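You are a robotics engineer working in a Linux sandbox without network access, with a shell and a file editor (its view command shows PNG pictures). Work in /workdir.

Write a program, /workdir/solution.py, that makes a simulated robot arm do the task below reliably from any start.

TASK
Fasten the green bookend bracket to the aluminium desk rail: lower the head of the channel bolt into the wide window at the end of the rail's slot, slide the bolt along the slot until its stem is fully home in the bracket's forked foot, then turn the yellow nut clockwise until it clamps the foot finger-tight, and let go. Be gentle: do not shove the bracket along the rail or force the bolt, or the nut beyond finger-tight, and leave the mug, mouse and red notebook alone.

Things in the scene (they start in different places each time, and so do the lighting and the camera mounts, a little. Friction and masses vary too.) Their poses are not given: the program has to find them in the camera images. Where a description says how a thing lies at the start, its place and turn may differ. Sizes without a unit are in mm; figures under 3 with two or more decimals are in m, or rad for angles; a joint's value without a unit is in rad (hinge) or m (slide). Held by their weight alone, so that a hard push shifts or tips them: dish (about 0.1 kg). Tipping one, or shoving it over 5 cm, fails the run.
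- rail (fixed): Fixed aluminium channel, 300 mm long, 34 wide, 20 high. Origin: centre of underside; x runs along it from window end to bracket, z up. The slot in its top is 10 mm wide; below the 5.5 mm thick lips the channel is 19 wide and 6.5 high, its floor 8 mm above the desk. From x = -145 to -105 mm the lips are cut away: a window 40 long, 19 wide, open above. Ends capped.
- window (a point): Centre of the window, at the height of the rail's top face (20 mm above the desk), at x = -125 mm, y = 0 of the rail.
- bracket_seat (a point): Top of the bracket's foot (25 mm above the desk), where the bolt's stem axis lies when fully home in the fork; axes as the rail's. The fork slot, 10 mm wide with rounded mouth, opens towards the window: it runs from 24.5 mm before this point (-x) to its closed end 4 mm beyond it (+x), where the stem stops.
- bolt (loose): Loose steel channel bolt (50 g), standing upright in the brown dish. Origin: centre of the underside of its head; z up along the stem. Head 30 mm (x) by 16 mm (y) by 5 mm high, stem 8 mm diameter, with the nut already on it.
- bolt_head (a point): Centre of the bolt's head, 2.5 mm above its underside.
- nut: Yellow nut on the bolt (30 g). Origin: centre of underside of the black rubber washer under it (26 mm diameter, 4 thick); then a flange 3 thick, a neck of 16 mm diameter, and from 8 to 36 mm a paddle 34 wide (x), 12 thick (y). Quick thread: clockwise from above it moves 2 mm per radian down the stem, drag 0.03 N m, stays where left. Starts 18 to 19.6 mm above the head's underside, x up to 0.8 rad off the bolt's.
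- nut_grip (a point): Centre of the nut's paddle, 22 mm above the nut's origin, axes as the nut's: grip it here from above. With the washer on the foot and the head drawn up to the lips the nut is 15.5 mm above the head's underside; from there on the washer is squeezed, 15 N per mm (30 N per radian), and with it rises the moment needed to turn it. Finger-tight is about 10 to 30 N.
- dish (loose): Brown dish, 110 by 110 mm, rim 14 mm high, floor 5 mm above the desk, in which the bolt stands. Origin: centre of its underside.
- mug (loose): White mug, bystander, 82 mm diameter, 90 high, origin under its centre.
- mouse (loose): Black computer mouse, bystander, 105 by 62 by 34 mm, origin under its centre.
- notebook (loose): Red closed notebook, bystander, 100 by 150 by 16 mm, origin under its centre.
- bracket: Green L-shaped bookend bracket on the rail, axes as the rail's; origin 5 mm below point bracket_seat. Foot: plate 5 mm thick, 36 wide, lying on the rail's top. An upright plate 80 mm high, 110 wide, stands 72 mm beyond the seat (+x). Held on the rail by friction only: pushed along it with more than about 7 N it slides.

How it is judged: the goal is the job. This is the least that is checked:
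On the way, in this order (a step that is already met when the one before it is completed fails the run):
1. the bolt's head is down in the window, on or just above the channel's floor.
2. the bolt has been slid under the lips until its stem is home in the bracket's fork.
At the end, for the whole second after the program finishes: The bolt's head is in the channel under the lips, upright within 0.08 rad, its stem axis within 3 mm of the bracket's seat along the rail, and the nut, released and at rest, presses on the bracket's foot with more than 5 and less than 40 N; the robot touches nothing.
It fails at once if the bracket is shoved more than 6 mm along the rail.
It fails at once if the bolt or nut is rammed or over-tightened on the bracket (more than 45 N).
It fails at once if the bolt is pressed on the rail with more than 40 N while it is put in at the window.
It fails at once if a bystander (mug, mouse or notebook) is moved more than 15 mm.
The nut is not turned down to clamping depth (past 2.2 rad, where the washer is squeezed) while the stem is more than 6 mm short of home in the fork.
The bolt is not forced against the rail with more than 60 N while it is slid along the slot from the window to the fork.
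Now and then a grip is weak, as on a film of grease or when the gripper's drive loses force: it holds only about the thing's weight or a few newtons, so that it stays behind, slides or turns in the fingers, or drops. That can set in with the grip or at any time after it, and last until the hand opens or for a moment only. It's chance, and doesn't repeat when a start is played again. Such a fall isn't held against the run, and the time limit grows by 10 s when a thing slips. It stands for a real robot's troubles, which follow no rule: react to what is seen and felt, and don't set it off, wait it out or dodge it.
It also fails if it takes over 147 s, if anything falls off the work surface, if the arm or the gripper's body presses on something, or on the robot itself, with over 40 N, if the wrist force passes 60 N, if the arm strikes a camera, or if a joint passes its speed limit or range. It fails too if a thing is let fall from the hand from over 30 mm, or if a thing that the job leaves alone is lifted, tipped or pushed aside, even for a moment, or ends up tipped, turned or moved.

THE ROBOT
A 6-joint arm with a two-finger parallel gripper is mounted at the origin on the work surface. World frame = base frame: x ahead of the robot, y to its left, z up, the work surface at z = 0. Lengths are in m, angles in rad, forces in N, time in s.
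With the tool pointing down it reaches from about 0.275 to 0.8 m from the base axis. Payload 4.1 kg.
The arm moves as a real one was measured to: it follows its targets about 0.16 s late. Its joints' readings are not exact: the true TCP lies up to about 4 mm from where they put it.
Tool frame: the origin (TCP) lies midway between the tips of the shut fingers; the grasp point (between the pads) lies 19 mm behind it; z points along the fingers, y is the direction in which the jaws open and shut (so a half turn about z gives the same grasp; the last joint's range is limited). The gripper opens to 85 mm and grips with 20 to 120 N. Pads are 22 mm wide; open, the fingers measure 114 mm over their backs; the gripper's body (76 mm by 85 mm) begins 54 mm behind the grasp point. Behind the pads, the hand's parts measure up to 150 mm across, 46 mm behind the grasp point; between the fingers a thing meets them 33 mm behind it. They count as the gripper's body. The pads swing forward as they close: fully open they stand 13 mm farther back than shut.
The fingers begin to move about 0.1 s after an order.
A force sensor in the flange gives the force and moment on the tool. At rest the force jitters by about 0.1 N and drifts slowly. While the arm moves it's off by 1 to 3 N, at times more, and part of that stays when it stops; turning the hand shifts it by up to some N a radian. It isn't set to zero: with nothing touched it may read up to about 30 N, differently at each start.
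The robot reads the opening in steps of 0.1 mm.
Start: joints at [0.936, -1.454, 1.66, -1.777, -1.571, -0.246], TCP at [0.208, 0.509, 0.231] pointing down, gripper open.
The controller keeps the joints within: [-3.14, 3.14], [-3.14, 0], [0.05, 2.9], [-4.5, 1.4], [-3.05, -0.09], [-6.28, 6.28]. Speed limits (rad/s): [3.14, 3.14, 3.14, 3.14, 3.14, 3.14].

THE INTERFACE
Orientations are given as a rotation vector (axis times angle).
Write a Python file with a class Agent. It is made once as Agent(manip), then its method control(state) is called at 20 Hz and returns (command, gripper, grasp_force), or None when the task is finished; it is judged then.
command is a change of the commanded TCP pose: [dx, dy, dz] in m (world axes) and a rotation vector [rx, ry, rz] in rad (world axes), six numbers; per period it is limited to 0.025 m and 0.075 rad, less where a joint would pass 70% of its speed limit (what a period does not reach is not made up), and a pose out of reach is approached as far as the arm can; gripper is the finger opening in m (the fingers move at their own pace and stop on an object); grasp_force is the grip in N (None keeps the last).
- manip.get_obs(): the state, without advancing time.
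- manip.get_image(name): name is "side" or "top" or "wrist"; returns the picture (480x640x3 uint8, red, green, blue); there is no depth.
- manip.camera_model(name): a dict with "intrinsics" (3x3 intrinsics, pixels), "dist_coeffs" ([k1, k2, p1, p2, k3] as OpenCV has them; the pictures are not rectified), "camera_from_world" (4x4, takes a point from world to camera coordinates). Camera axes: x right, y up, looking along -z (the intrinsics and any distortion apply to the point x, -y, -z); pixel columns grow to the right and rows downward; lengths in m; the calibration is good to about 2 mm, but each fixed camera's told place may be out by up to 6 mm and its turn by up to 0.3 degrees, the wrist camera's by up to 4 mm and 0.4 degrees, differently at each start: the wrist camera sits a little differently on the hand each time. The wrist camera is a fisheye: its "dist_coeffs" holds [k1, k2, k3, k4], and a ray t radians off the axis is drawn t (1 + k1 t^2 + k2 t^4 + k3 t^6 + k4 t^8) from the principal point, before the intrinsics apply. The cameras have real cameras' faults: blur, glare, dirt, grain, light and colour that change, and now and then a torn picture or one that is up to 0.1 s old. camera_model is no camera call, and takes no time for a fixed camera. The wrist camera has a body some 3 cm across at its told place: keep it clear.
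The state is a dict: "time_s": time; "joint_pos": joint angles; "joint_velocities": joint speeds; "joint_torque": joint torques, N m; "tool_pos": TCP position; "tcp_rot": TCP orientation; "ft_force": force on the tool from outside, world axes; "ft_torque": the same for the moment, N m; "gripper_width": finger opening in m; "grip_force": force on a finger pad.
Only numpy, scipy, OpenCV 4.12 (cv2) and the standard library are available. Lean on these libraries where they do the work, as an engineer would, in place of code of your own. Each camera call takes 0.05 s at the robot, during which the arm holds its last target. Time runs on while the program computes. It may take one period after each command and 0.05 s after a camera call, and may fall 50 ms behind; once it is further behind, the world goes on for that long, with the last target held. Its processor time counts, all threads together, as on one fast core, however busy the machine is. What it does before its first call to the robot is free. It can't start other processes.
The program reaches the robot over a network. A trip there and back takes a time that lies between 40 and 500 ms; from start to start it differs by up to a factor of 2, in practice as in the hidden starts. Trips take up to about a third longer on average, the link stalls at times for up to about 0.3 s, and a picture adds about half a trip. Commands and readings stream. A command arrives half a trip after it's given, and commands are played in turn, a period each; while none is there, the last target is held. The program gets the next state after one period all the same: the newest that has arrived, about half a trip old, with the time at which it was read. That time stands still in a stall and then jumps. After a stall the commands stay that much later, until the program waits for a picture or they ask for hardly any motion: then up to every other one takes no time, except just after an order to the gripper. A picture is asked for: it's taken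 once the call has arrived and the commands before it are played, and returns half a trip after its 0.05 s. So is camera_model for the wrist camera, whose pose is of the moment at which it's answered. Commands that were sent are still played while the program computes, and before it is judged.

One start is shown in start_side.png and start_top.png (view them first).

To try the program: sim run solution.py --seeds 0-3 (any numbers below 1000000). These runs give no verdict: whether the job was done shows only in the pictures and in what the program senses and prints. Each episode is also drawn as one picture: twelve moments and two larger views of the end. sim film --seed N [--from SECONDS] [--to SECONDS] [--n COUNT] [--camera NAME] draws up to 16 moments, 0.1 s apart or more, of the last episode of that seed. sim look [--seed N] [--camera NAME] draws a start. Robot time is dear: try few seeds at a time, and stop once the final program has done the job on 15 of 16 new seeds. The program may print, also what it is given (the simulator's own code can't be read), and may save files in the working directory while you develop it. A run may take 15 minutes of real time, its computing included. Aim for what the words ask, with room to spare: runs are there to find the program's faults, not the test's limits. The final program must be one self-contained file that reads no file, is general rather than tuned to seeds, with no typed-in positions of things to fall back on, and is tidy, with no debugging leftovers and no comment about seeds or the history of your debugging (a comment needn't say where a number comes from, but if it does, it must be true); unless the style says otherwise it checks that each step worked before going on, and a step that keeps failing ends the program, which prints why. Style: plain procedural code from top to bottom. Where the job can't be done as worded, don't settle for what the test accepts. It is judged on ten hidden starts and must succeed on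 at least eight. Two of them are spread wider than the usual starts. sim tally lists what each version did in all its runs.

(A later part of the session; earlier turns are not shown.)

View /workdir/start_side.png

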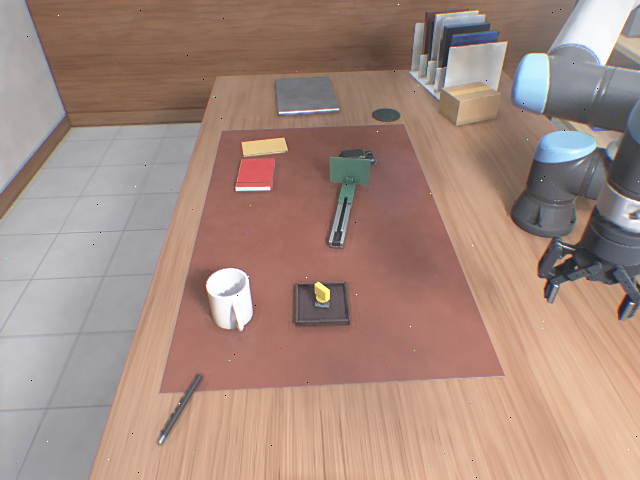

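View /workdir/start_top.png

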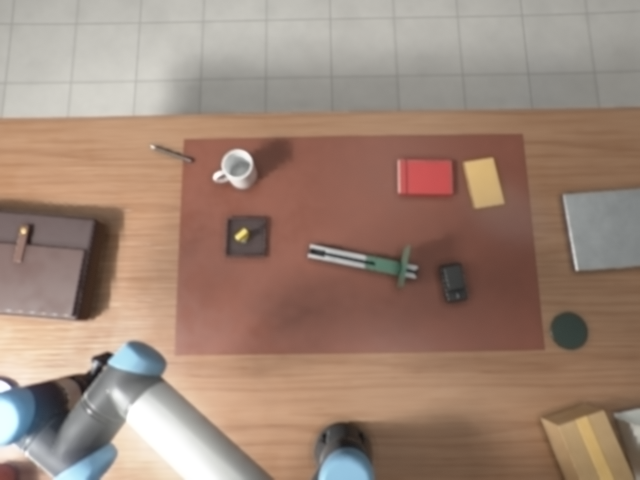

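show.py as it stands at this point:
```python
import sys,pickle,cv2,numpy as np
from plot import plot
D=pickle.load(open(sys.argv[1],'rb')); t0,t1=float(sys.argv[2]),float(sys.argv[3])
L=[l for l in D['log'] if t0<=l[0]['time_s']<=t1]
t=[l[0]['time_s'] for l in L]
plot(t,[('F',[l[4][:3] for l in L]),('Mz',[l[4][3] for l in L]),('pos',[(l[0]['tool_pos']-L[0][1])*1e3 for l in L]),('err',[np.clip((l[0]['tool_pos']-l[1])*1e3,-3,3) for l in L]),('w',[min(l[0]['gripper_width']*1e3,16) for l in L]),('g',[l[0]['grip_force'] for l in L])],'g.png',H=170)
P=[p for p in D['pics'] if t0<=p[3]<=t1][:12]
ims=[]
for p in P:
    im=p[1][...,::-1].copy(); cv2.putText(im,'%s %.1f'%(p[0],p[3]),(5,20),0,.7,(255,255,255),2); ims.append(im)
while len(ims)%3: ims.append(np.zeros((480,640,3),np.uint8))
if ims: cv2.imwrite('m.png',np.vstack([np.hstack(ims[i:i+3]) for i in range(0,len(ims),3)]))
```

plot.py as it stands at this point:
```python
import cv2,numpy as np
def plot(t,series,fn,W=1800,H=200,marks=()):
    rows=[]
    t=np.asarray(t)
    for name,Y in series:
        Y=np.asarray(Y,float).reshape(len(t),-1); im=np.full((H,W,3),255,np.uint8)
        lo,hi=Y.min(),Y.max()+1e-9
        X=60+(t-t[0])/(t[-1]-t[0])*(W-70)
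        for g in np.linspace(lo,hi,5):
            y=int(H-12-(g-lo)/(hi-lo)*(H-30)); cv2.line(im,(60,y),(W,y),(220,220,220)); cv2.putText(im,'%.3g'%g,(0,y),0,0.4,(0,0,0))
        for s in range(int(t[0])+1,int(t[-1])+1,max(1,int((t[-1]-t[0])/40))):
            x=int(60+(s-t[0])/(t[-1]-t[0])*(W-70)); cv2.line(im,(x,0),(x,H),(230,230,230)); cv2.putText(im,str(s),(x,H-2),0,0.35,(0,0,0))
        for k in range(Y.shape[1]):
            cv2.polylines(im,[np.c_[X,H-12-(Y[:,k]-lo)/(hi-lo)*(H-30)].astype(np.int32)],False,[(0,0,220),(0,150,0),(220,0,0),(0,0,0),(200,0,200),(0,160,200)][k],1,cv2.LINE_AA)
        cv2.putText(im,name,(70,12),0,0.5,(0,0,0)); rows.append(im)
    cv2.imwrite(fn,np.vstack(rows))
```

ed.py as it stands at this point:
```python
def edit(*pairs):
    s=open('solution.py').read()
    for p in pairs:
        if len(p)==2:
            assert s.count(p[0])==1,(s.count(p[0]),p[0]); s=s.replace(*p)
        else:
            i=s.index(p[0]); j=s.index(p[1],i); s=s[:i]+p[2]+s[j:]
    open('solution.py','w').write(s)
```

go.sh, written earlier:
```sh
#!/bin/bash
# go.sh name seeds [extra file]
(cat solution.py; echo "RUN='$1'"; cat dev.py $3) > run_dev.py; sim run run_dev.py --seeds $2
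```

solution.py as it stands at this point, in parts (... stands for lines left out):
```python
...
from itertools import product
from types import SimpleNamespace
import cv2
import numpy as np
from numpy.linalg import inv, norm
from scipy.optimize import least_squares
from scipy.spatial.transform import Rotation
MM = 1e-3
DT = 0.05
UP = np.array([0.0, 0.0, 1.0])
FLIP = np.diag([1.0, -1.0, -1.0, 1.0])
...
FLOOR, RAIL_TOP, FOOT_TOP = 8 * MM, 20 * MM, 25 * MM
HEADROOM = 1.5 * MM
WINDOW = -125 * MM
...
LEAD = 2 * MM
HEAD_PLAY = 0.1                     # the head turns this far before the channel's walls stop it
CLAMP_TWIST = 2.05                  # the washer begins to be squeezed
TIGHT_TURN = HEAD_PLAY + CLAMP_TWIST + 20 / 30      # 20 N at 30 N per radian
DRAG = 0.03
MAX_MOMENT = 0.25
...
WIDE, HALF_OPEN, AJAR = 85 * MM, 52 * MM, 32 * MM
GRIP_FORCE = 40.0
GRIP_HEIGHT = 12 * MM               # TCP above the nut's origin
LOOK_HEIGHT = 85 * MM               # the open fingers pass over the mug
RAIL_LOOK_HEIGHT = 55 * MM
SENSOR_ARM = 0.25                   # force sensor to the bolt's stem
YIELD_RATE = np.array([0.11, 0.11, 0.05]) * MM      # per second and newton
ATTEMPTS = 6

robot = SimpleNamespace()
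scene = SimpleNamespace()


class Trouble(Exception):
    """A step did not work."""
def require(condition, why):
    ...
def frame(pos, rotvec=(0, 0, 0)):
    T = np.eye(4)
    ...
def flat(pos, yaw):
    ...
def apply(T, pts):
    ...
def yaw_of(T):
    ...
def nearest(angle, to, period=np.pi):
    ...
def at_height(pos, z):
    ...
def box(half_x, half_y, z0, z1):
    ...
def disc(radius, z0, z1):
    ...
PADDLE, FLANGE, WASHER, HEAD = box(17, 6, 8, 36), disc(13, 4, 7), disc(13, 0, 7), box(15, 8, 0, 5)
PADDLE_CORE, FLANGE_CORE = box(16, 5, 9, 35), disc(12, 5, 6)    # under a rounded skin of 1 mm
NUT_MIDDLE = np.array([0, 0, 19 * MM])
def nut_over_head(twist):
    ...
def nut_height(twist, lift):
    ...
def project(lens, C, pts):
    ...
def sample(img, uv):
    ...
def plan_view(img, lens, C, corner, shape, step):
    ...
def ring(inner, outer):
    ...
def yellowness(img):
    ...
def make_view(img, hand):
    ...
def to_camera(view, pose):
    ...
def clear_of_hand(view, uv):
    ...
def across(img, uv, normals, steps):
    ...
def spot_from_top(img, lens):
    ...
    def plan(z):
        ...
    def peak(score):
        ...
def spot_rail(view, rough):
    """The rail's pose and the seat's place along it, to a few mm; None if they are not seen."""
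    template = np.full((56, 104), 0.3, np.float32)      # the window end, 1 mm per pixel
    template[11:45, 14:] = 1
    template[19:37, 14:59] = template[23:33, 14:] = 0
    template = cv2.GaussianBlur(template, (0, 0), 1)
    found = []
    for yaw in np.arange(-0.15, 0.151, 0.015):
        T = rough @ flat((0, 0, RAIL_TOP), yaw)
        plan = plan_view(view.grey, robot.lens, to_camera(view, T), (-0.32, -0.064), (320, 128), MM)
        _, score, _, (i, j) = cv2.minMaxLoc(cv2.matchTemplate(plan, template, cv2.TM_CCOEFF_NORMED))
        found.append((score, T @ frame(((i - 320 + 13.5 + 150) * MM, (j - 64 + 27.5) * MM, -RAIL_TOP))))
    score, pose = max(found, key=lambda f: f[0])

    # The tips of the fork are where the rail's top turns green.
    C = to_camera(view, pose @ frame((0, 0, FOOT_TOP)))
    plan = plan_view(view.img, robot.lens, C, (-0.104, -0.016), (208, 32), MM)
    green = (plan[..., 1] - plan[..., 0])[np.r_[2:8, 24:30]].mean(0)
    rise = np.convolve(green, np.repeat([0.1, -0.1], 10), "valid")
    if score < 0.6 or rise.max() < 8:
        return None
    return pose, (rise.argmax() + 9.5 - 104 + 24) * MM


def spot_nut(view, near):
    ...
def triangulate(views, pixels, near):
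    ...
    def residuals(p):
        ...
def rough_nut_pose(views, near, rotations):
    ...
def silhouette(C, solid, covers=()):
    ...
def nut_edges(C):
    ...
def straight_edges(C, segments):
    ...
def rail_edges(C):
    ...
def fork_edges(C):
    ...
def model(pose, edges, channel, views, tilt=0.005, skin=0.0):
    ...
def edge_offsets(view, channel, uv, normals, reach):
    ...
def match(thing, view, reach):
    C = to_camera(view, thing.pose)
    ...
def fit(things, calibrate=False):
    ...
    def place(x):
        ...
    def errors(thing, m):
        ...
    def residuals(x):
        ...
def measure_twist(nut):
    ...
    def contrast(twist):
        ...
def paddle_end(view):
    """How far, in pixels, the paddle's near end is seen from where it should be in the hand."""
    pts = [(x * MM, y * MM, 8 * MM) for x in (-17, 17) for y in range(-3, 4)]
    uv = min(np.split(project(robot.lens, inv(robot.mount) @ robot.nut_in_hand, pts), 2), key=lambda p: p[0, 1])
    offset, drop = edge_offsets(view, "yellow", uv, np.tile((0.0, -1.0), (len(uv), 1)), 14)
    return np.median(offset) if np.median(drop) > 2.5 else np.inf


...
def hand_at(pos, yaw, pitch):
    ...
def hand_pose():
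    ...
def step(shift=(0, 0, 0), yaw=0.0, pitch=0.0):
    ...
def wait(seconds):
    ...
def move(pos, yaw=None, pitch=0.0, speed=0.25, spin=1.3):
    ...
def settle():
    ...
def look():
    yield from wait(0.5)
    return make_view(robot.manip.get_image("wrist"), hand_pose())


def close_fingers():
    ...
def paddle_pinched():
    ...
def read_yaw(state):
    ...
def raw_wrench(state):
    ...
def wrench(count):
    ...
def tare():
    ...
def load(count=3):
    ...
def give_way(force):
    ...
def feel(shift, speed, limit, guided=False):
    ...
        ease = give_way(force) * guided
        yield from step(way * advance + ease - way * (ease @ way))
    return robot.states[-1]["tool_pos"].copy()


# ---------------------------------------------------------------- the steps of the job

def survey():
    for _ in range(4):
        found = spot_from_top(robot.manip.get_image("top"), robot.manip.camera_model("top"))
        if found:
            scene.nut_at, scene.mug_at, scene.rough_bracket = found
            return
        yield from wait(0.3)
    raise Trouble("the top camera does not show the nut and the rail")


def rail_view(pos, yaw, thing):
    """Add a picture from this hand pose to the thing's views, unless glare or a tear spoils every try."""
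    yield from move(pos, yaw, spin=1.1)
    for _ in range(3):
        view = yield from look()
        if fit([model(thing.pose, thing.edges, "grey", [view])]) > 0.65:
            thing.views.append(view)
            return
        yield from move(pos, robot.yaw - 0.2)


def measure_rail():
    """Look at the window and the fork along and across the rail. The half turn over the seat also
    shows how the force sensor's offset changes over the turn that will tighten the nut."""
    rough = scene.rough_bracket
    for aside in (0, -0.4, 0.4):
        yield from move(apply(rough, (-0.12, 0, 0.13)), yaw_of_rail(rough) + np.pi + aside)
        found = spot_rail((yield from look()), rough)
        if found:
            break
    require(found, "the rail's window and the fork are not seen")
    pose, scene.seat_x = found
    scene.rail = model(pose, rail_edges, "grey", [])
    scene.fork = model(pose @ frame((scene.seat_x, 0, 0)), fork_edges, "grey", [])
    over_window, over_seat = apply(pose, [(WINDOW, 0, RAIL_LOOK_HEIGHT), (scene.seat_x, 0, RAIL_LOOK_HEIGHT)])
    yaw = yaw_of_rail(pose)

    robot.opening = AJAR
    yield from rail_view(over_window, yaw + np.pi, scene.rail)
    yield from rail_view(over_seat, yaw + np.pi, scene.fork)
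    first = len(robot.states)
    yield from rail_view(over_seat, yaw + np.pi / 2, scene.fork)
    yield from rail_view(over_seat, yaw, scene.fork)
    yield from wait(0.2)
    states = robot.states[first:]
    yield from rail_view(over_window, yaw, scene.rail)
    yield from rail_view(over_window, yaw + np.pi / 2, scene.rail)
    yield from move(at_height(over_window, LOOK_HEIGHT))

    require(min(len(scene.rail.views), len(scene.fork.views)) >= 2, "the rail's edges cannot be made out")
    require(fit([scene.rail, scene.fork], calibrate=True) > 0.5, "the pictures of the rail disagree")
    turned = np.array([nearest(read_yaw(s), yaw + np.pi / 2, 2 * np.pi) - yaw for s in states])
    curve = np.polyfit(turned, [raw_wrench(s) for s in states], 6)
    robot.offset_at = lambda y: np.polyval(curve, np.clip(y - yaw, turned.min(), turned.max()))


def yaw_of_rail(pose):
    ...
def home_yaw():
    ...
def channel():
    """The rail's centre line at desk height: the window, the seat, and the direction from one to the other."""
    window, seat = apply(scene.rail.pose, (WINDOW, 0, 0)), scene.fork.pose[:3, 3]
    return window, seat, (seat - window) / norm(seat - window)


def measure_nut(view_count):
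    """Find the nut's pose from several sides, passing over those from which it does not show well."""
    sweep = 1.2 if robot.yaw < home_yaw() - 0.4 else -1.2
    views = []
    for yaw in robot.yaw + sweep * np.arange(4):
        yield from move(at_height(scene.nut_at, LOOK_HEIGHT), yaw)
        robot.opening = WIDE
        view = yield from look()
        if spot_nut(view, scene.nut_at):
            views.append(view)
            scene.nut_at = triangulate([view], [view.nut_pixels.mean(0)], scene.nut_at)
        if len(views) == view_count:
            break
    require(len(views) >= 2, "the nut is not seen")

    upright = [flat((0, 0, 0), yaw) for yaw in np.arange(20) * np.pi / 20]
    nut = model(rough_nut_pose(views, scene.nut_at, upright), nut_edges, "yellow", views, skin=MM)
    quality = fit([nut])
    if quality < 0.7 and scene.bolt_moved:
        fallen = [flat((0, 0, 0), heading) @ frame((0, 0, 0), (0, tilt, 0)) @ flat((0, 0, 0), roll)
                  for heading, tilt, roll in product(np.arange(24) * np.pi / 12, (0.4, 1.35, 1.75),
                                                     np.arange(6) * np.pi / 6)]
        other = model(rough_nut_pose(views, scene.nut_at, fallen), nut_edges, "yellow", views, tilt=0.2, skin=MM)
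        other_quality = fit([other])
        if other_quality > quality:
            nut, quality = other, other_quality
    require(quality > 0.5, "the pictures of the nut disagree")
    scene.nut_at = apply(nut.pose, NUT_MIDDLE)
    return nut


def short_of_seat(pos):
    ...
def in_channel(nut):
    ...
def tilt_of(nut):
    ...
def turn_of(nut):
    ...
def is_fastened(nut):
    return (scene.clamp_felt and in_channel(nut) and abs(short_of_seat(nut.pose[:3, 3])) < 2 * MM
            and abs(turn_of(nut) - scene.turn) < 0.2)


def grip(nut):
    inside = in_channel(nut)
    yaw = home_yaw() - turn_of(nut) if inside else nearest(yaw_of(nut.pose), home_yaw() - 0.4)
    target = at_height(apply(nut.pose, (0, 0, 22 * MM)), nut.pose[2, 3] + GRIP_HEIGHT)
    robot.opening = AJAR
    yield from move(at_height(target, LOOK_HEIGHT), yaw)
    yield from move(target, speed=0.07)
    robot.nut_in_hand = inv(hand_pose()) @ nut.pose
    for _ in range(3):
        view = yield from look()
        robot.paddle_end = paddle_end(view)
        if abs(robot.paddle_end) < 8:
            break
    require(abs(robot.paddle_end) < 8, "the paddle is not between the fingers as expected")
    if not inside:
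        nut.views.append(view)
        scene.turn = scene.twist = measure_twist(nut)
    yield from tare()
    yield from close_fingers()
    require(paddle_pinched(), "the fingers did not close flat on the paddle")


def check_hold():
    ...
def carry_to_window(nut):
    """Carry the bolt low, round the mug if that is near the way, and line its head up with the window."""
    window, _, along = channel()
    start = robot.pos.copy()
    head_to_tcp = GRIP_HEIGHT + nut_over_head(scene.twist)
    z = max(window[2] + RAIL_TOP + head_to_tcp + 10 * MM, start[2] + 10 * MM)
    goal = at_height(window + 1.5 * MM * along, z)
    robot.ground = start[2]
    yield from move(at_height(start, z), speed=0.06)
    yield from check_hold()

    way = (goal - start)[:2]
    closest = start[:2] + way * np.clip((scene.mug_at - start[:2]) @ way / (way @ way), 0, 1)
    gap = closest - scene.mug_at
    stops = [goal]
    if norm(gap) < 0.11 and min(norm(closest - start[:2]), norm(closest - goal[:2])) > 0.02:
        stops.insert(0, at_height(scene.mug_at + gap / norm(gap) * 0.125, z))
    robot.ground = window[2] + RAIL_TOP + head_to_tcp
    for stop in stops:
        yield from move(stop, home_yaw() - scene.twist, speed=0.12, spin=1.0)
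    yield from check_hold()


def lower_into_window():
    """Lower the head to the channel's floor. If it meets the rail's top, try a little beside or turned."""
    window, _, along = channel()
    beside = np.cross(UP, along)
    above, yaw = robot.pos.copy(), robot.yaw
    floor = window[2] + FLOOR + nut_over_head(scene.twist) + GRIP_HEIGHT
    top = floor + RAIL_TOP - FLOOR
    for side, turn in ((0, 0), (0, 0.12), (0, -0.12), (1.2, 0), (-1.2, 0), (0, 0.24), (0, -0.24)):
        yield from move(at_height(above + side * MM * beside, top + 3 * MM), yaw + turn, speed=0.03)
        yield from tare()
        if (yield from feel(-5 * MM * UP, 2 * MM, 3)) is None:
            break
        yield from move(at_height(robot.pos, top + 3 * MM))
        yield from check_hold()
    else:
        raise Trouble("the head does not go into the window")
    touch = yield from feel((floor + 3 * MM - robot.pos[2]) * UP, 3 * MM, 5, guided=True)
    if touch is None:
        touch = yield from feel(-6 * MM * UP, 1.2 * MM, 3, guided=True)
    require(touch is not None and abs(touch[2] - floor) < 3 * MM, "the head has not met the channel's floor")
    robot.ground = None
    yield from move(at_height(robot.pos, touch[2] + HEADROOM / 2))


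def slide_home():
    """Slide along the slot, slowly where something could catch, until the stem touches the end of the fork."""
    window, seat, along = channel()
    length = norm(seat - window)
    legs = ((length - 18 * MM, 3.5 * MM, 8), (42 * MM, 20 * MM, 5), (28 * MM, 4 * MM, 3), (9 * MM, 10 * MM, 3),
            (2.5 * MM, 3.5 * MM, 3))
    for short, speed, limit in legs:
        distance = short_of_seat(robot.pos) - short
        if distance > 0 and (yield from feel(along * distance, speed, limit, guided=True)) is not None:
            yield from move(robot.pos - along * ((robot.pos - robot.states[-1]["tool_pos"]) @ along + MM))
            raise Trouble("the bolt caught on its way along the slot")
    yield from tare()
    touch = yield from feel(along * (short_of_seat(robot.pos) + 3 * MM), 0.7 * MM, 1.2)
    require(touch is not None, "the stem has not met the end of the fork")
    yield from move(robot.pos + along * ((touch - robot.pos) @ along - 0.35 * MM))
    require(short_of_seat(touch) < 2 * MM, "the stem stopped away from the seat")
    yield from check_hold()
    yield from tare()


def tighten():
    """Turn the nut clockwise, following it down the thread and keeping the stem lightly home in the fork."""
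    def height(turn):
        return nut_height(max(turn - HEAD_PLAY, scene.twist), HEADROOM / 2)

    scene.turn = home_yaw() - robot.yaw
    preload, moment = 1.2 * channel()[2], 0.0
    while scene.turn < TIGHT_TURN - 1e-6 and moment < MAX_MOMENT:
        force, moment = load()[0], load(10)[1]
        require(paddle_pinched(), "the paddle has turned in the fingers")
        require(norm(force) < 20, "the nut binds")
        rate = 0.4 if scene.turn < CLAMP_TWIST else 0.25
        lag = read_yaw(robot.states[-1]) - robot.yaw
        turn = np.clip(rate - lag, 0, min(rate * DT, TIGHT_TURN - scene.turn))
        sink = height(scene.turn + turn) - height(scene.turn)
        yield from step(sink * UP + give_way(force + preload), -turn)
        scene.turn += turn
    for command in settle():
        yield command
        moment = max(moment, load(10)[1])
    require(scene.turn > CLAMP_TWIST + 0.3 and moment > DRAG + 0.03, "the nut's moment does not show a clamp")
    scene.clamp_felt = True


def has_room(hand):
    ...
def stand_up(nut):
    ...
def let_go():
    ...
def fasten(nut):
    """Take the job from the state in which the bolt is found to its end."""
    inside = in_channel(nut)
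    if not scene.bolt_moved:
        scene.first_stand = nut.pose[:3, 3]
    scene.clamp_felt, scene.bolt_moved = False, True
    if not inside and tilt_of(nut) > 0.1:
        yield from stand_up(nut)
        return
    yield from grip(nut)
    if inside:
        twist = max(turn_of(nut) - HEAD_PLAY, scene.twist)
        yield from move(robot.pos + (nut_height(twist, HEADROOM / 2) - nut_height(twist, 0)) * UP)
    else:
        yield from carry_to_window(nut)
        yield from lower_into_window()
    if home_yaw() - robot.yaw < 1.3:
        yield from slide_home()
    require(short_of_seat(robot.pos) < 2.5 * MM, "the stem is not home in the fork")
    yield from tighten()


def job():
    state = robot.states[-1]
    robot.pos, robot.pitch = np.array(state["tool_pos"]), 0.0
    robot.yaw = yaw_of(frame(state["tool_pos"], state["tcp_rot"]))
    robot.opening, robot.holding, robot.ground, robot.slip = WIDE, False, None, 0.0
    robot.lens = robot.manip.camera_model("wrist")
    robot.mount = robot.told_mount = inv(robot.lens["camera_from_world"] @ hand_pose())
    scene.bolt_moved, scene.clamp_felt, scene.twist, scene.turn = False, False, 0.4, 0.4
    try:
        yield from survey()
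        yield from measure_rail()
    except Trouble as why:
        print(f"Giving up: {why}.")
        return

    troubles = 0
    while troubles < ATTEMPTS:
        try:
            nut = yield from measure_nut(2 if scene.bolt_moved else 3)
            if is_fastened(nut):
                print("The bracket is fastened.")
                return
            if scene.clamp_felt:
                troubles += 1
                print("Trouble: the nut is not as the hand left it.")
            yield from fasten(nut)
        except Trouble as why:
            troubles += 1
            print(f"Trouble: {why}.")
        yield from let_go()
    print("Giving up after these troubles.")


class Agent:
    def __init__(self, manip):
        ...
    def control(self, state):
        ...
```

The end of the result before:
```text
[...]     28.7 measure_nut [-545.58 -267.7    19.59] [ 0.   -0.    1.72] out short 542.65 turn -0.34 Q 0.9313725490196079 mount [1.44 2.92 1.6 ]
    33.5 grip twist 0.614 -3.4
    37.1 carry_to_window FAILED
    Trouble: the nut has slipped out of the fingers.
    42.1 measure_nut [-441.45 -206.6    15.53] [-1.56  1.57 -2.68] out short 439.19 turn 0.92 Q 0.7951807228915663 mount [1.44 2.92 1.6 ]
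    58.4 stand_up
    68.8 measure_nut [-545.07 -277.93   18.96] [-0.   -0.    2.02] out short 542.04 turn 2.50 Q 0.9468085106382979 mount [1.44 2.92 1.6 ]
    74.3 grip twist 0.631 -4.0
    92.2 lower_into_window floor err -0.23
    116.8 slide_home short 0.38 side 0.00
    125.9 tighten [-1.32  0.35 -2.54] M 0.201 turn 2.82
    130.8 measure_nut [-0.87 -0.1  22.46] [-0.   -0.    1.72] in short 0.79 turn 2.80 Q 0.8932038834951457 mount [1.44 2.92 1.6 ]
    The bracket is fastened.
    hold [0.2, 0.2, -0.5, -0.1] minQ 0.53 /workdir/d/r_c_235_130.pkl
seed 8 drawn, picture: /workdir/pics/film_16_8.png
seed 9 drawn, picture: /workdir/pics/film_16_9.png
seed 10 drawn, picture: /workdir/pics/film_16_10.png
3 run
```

```bash
cd /workdir; sim film --seed 9 --from 44 --to 70 --n 16; python3 show.py d/r_c_750_132.pkl 36 76
```

View /workdir/m.png

View /workdir/g.png

```text
picture: /workdir/pics/part_1_9.png
```

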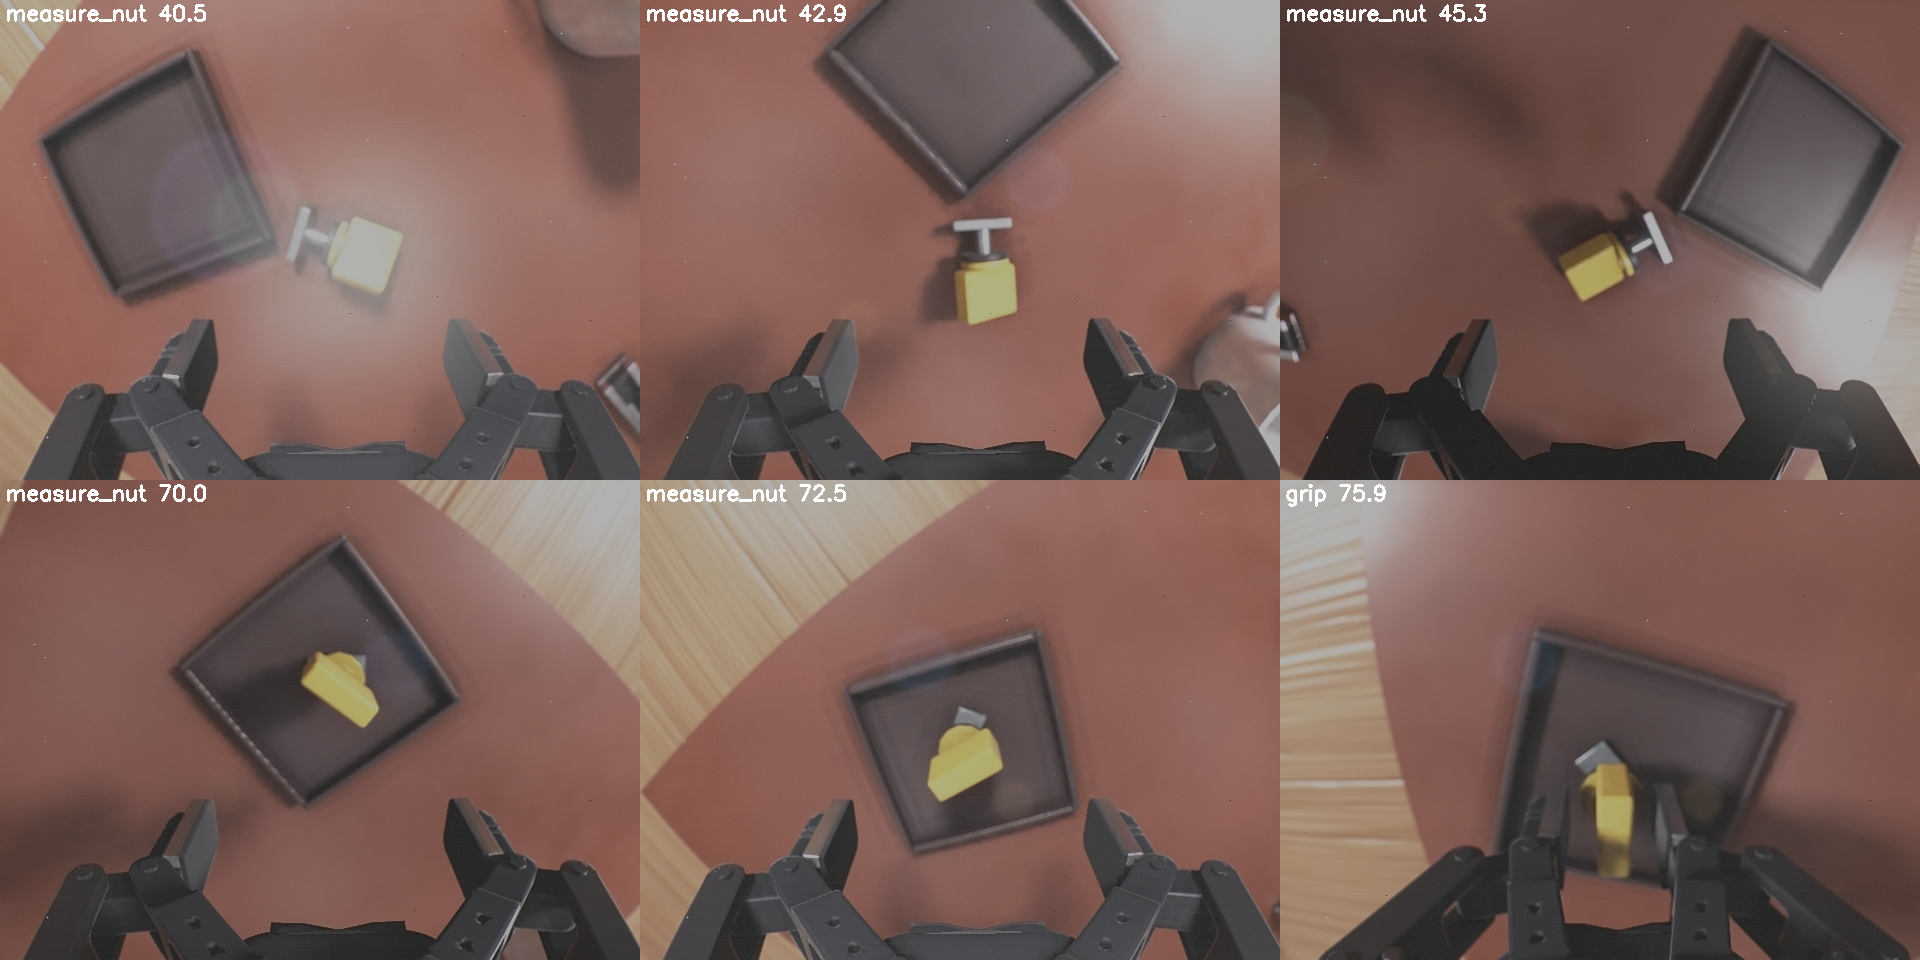

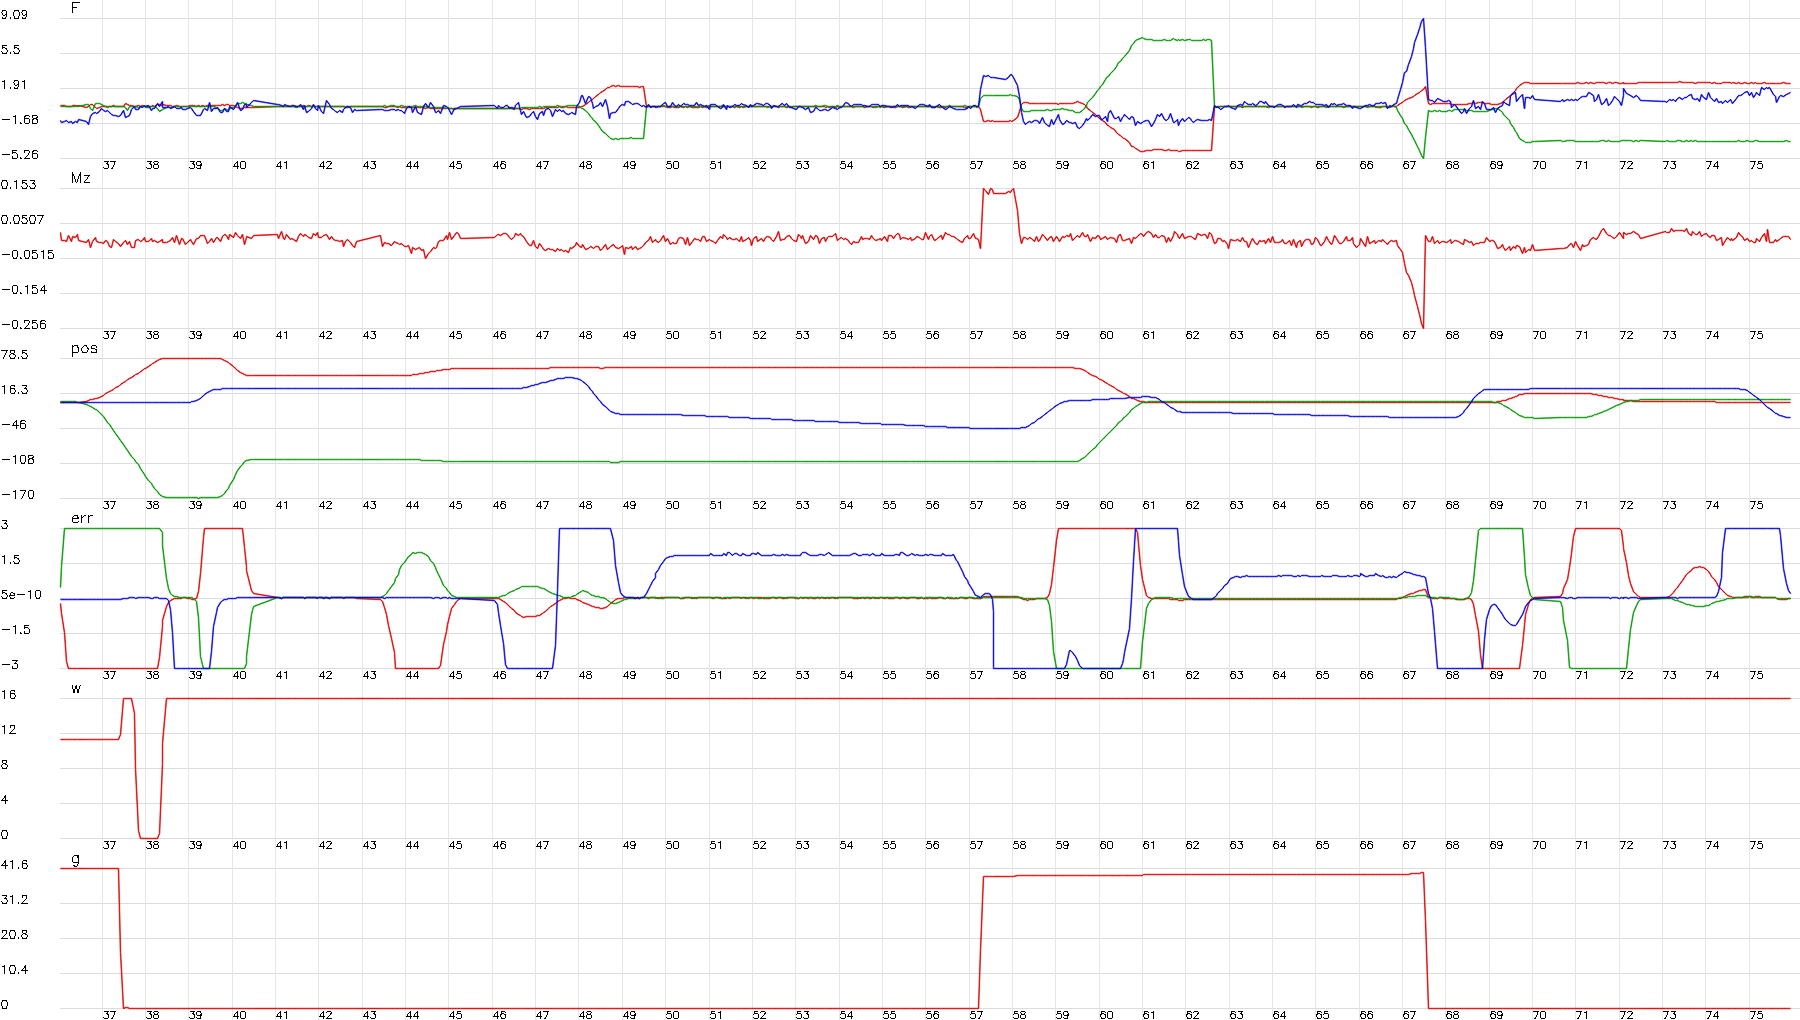

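```bash
cd /workdir; cat > ana.py <<'E'
import sys,pickle,glob,cv2,numpy as np
from solution import *
from plot import plot
rows=[]
files=sorted(sum([glob.glob(f'd/r_{k}_*') for k in sys.argv[1:]],[]))
def panel(x,Y,xr,yr,name,W=470,H=190):
    im=np.full((H,W,3),255,np.uint8)
    X=lambda v:((np.asarray(v)-xr[0])/(xr[1]-xr[0])*W); Z=lambda v:H-(np.asarray(v)-yr[0])/(yr[1]-yr[0])*H
    for g in xr[2]: cv2.line(im,(int(X(g)),0),(int(X(g)),H),(200,200,200))
    for g in yr[2]: cv2.line(im,(0,int(Z(g))),(W,int(Z(g))),(200,200,200))
    for k,y in enumerate(Y): cv2.polylines(im,[np.c_[X(x),Z(y)].astype(np.int32)],False,[(0,0,220),(0,150,0),(220,0,0),(0,0,0)][k],1,cv2.LINE_AA)
    cv2.putText(im,name,(3,12),0,.45,(0,0,0)); cv2.rectangle(im,(0,0),(W-1,H-1),(0,0,0)); return im
for f in files:
    D=pickle.load(open(f,'rb')); ry=yaw_of(D['rail']); R=flat((0,0,0),ry)[:3,:3]
    S=[l for l in D['log'] if l[3]=='slide_home']; T=[l for l in D['log'] if l[3]=='tighten']
    if not T: continue
    F=np.array([l[4][:3] for l in S])@R; t=np.array([l[0]['time_s'] for l in S])
    a=panel(t-t[0],F.T,(0,30,range(0,30,5)),(-6,6,(-3,0,3)),f[4:]+' slide')
    turn=np.array([(ry+np.pi-yaw_of(frame(l[0]['tool_pos'],l[0]['tcp_rot']))+.2)%(2*np.pi)-.2 for l in T]); F=np.array([l[4][:3] for l in T])@R
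    b=panel(turn,list(F.T)+[np.array([l[4][3] for l in T])*40],(0,3,(turn[0]+.1,2.15)),(-6,10,(-3,0,1.2,4,8)),'turn')
    rows.append(np.hstack([a,b]))
if len(rows)%2: rows.append(rows[0]*0)
cv2.imwrite('g.png',np.vstack([np.hstack(rows[i:i+2]) for i in range(0,len(rows),2)]))
E
python3 ana.py b c
```

View /workdir/g.png

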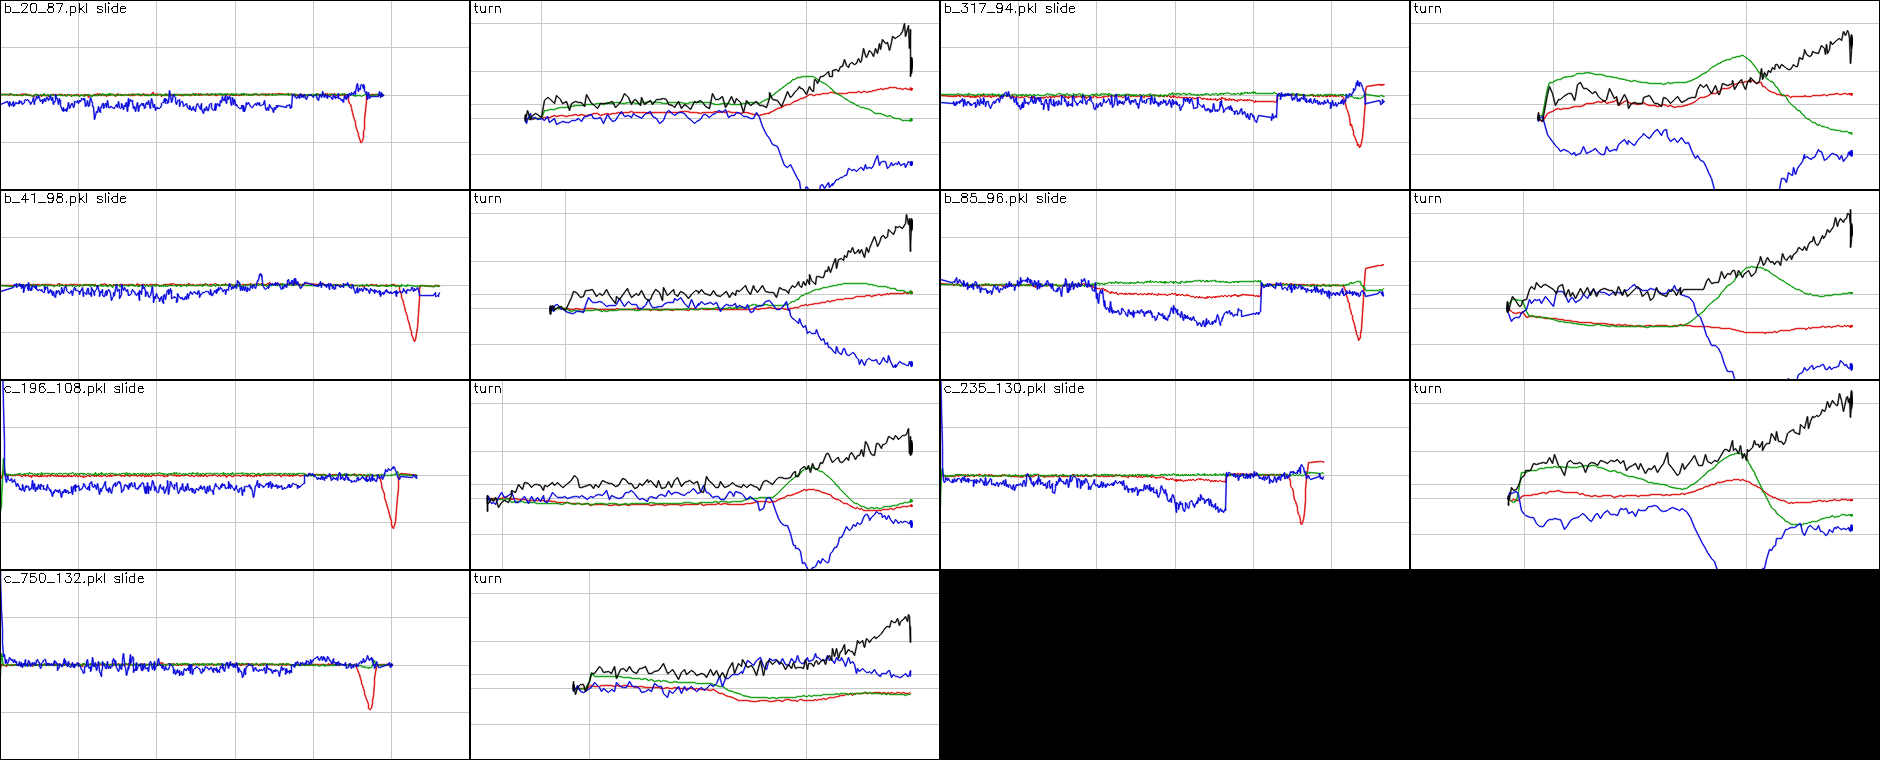

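```bash
cd /workdir; cat > t7.py <<'E'
import sys,pickle,glob,cv2,numpy as np
from solution import *
for f in sorted(glob.glob('d/r_[abc]_*')):
    D=pickle.load(open(f,'rb')); ry=yaw_of(D['rail'])
    S=[l for l in D['log'] if l[3]=='slide_home']; T=[l for l in D['log'] if l[3]=='tighten']
    if not T: continue
    w=apply(D['rail'],(WINDOW,0,0)); s=D['fork'][:3,3]
    turn=np.array([(ry+np.pi-yaw_of(frame(l[0]['tool_pos'],l[0]['tcp_rot']))+.2)%(2*np.pi)-.2 for l in T])
    z=np.array([l[1][2] for l in T])
    print(f,'slope %.2f'%((s[2]-w[2])*1e3),'cmd dz in slide %.2f'%((S[-1][1][2]-S[0][1][2])*1e3),'total ease in turn %.2f'%((z[-1]-z[0]-nut_height(2.72,.00075)+nut_height(turn[0],.00075))*1e3),'Fz end %.1f'%T[-1][4][2])
E
python3 t7.py
```

```text
d/r_a_544_89.pkl slope -0.46 cmd dz in slide -0.46 total ease in turn 0.18 Fz end 2.3
d/r_a_57_85.pkl slope 0.23 cmd dz in slide 0.23 total ease in turn -0.33 Fz end 2.5
d/r_a_85_107.pkl slope -1.40 cmd dz in slide 0.29 total ease in turn -0.27 Fz end 4.3
d/r_b_20_87.pkl slope 0.54 cmd dz in slide 0.53 total ease in turn -0.11 Fz end -3.7
d/r_b_317_94.pkl slope 0.92 cmd dz in slide 0.90 total ease in turn -0.43 Fz end -2.9
d/r_b_41_98.pkl slope 0.19 cmd dz in slide 0.18 total ease in turn 0.14 Fz end -4.6
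d/r_b_85_96.pkl slope 0.79 cmd dz in slide 0.61 total ease in turn -0.32 Fz end -4.8
d/r_c_196_108.pkl slope 0.53 cmd dz in slide 0.63 total ease in turn -0.24 Fz end -2.2
d/r_c_235_130.pkl slope 1.04 cmd dz in slide 1.03 total ease in turn -0.52 Fz end -2.6
d/r_c_750_132.pkl slope -0.08 cmd dz in slide -0.06 total ease in turn 0.10 Fz end 1.1
```

```bash
cd /workdir; python3 - <<'E'
from ed import edit
edit(
("ATTEMPTS = 6\n","\nATTEMPTS = 8\nLAST_START = 135.0                  # no attempt is begun after this time\n"),
('''    window, seat = apply(scene.rail.pose, (WINDOW, 0, 0)), scene.fork.pose[:3, 3]
''','''    window = apply(scene.rail.pose, (WINDOW, 0, 0))
    seat = at_height(scene.fork.pose[:3, 3], window[2])
'''),
("(-0.32, -0.064), (320, 128), MM)","(-0.352, -0.064), (352, 128), MM)"),
("(i - 320 + 13.5 + 150)","(i - 352 + 13.5 + 150)"),
('''    for aside in (0, -0.4, 0.4):
        yield from move(apply(rough, (-0.12, 0, 0.13)),''','''    for back, aside in ((0.15, 0), (0.19, -0.4), (0.12, 0.4)):
        yield from move(apply(rough, (-back, 0, 0.15)),'''),
("def survey():","def rail_view",'''def survey():
    """Take top pictures until two in a row agree, as a torn one would not."""
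    last = None
    for _ in range(8):
        found = spot_from_top(robot.manip.get_image("top"), robot.manip.camera_model("top"))
        if found and last and norm(found[0] - last[0]) < 0.01 and abs(found[2] - last[2]).max() < 0.07:
            scene.nut_at, scene.mug_at, scene.rough_bracket = found
            return
        last = found
    raise Trouble("the top camera does not show the nut and the rail")


'''),
("        yield from survey()\n","        survey()\n"),
("    yield from wait(0.5)\n    return make_view","    yield from wait(0.55)\n    return make_view"),
('''    views = []
    for yaw in robot.yaw + sweep * np.arange(4):
        yield from move(at_height(scene.nut_at, LOOK_HEIGHT), yaw)
        robot.opening = WIDE
''','''    robot.opening, views = WIDE, []
    for yaw in robot.yaw + sweep * np.arange(4):
        yield from move(at_height(scene.nut_at, LOOK_HEIGHT), yaw)
'''),
("(len(uv), 1)), 14)","(len(uv), 1)), 16)"),
("        if abs(robot.paddle_end) < 8:","        if abs(robot.paddle_end) < 10:"),
("    require(abs(robot.paddle_end) < 8,","    require(abs(robot.paddle_end) < 10,"),
("@ way / (way @ way), 0, 1)","@ way / (way @ way + 1e-9), 0, 1)"),
("-6 * MM * UP, 1.2 * MM, 3","-7.5 * MM * UP, 1.2 * MM, 3"),
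("abs(touch[2] - floor) < 3 * MM","abs(touch[2] - floor) < 5 * MM"),
("    moment = 0.0\n" if 0 else "    preload, moment = 1.2 * channel()[2], 0.0\n    while scene.turn < TIGHT_TURN - 1e-6 and",
 "    goal = np.clip(scene.turn + 0.12, TIGHT_TURN, TIGHT_TURN + 0.2)      # moving, so that the moment shows\n    preload, moment = 1.2 * channel()[2], 0.0\n    while scene.turn < goal - 1e-6 and"),
("min(rate * DT, TIGHT_TURN - scene.turn))","min(rate * DT, goal - scene.turn))"),
("    scene.clamp_felt = True\n","    scene.clamp_moment = moment\n"),
("    return (scene.clamp_felt and in_channel(nut)","    return (scene.clamp_moment > 0 and in_channel(nut)"),
("    scene.clamp_felt, scene.bolt_moved = False, True\n","    scene.clamp_moment, scene.bolt_moved = 0.0, True\n"),
("scene.bolt_moved, scene.clamp_felt, scene.twist, scene.turn = False, False, 0.4, 0.4","scene.bolt_moved, scene.clamp_moment, scene.twist, scene.turn = False, 0.0, 0.4, 0.4"),
("        twist = max(turn_of(nut) - HEAD_PLAY","    else:\n        yield from carry_to",'''        yield from float_in_channel()
'''),
("def slide_home():",'''def float_in_channel():
    """Raise a bolt gripped in the channel off its floor and, if it has yet to be slid, onto the centre line."""
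    twist = max(home_yaw() - robot.yaw - HEAD_PLAY, scene.twist)
    z = robot.pos[2] + nut_height(twist, HEADROOM / 2) - nut_height(twist, 0)
    _, seat, along = channel()
    short = short_of_seat(robot.pos)
    yield from move(at_height(seat - along * short if short > 5 * MM else robot.pos, z))


def slide_home():'''),
("    troubles = 0\n","class Agent",'''    for _ in range(ATTEMPTS):
        if robot.states[-1]["time_s"] > LAST_START:
            break
        try:
            nut = yield from measure_nut(2 if scene.bolt_moved else 3)
            if is_fastened(nut):
                print(f"Fastened: the stem is {abs(short_of_seat(nut.pose[:3, 3])) / MM:.1f} mm from the seat, "
                      f"the nut turned to {turn_of(nut):.2f} rad with {scene.clamp_moment:.2f} N m.")
                return
            if scene.clamp_moment:
                print("Trouble: the nut is not as the hand left it.")
            yield from fasten(nut)
        except Trouble as why:
            print(f"Trouble: {why}.")
        yield from let_go()
    print("Giving up: the troubles above have used up the attempts or the time.")


'''),
)
E
cat > inj_mix.py <<'E'

_B=Agent
class Agent(_B):
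    n=0;k=0
    def control(s,st):
        r=_B.control(s,st)
        if r is None: return r
        if TAG[0]==WHERE and s.n<N: s.n+=1
        if s.n>=N and s.k<K:
            s.k+=1; r=(r[0],WIDTH,r[2])
        return r
E
(echo "WHERE,N,K,WIDTH='carry_to_window',1,22,0.0135"; cat inj_mix.py) > i1.py
(echo "WHERE,N,K,WIDTH='slide_home',130,30,0.0135"; cat inj_mix.py) > i2.py
(echo "WHERE,N,K,WIDTH='tighten',70,30,0.03"; cat inj_mix.py) > i3.py
(echo "WHERE,N,K,WIDTH='lower_into_window',2,3,0.0135"; cat inj_mix.py) > i4.py
./go.sh d 11 i1.py; ./go.sh d 12 i2.py; ./go.sh d 13 i3.py; ./go.sh d 14 i4.py
```

```text
seed 11: ran (108.26 s, 0.58 s of it while the program computed)
  peaks (forces smoothed over 0.04 s; joint_speed as a share of its limit): {'wrist_N': 6.65, 'joint_speed': 0.4}
  printed:
    30.3 measure_rail [629.27 -61.12  -0.72] -1.836 [ 4.66 -1.41 -0.11] views 2 2 [1.   0.99 0.18 0.52 0.09 0.26 1.   0.9  0.62 0.36 0.27 0.91]
    37.2 measure_nut [-246.48 -182.55   23.77] [ 0.01 -0.    1.48] out short 244.96 turn -0.17 Q 0.8229166666666666 mount [-1.7   3.43  1.57]
    41.8 grip twist 0.208 -2.6
    43.8 carry_to_window FAILED
    Trouble: the nut has slipped out of the fingers.
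    48.6 measure_nut [-246.55 -182.29   23.64] [ 0.01 -0.    1.46] out short 245.04 turn -0.15 Q 0.9072164948453608 mount [-1.7   3.43  1.57]
    54.0 grip twist 0.227 -2.8
    68.8 lower_into_window floor err 0.96
    93.0 slide_home short -0.23 side -0.01
    101.3 tighten [-1.42 -0.04 -0.48] M 0.133 turn 2.82
    106.3 measure_nut [-0.08 -0.08 24.9 ] [ 0.   -0.    1.65] in short 0.04 turn 2.80 Q 0.8888888888888888 mount [-1.7   3.43  1.57]
    Fastened: the stem is 0.0 mm from the seat, the nut turned to 2.80 rad with 0.13 N m.
    hold [-7.6, 0.2, -0.0, -0.1] minQ 0.09 /workdir/d/r_d_274_106.pkl
seed 11 drawn, picture: /workdir/pics/film_17_11.png
1 run
seed 12: ran (110.67 s, 0.53 s of it while the program computed)
  peaks (forces smoothed over 0.04 s; joint_speed as a share of its limit): {'wrist_N': 8.47, 'joint_speed': 0.41}
  printed:
    21.0 measure_rail [456.75  61.54   0.37] -1.751 [17.48 -0.69  0.94] views 3 3 [1. 1. 1. 1. 1. 1. 1.]
    27.9 measure_nut [-326.      5.65   22.2 ] [ 0.   -0.    0.27] out short 325.97 turn 1.12 Q 0.9423076923076923 mount [-0.92 -0.05 -0.44]
    34.1 grip twist 0.191 -3.6
    49.8 lower_into_window floor err -0.23
    75.6 slide_home FAILED
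    Trouble: the stem has not met the end of the fork.
    80.6 measure_nut [-6.66  1.18 26.58] [ 0.   -0.    1.18] in short 6.60 turn 0.21 Q 0.9428571428571428 mount [-0.92 -0.05 -0.44]
    86.1 grip twist 0.191 -3.2
    94.9 slide_home short 0.42 side -0.03
    103.5 tighten [-1.26 -0.06  0.18] M 0.121 turn 2.82
    108.6 measure_nut [-0.65  0.16 23.34] [ 0.   -0.01  1.71] in short 0.60 turn 2.82 Q 0.9090909090909091 mount [-0.92 -0.05 -0.44]
    Fastened: the stem is 0.6 mm from the seat, the nut turned to 2.82 rad with 0.14 N m.
    hold [0.0, -0.2, 0.1] minQ 0.91 /workdir/d/r_d_414_108.pkl
seed 12 drawn, picture: /workdir/pics/film_18_12.png
1 run
seed 13: ran (113.18 s, 0.42 s of it while the program computed)
  peaks (forces smoothed over 0.04 s; joint_speed as a share of its limit): {'wrist_N': 7.4, 'joint_speed': 0.4}
  printed:
    29.9 measure_rail [ 612.4  -117.33    1.46] -1.7 [ 4.23 -1.06 -0.05] views 3 3 [1.   1.   0.95 0.13 0.2  0.98 0.44 0.57 1.   1.   0.98]
    37.5 measure_nut [-463.72 -143.94   21.66] [ 0.   -0.    0.44] out short 462.48 turn 1.00 Q 0.8571428571428571 mount [-2.83  0.93 -0.44]
    43.7 grip twist 0.345 -4.2
    61.3 lower_into_window floor err -0.52
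    85.5 slide_home short -0.16 side 0.00
    89.5 tighten FAILED
    Trouble: the paddle has turned in the fingers.
    95.5 measure_nut [-0.22  0.13 24.8 ] [-0.    0.    2.87] in short 0.16 turn 1.71 Q 0.9072164948453608 mount [-2.83  0.93 -0.44]
    100.8 grip twist 0.345 -2.6
    106.0 tighten [ 0.13  0.09 -0.06] M 0.114 turn 2.82
    111.0 measure_nut [-0.53  0.24 23.38] [ 0.   -0.    1.76] in short 0.48 turn 2.83 Q 0.8571428571428571 mount [-2.83  0.93 -0.44]
    Fastened: the stem is 0.5 mm from the seat, the nut turned to 2.83 rad with 0.12 N m.
    hold [0.2, 0.6, 1.1] minQ 0.13 /workdir/d/r_d_600_111.pkl
seed 13 drawn, picture: /workdir/pics/film_19_13.png
1 run
seed 14: ran (137.86 s, 0.42 s of it while the program computed)
  peaks (forces smoothed over 0.04 s; joint_speed as a share of its limit): {'wrist_N': 55.15, 'joint_speed': 0.4}
  printed:
    22.1 measure_rail [659.54  47.94   0.37] -1.34 [32.65 -1.52  1.02] views 3 3 [1.   1.   1.   0.95 0.97 1.   0.97]
    29.3 measure_nut [-361.99  -10.13   19.91] [-0.   -0.    1.25] out short 361.79 turn 0.55 Q 0.9468085106382979 mount [-2.13  2.26  0.32]
    35.2 grip twist 0.595 -4.0
    56.8 lower_into_window FAILED
    Trouble: the nut has slipped in the fingers.
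    95.6 measure_nut [-157.35    2.39   24.93] [-0.   -0.    1.21] in short 157.26 turn 0.59 Q 0.8380952380952381 mount [-2.13  2.26  0.32]
    101.3 grip twist 0.595 -3.2
    127.2 slide_home short 0.45 side 0.02
    134.7 tighten [-1.   -0.37  0.83] M 0.133 turn 2.82
    Giving up: the troubles above have used up the attempts or the time.
    hold [0.1, 0.2, -7.5, -7.5, 0.2] minQ 0.84 /workdir/d/r_d_327_136.pkl
seed 14 drawn, picture: /workdir/pics/film_20_14.png
1 run
```

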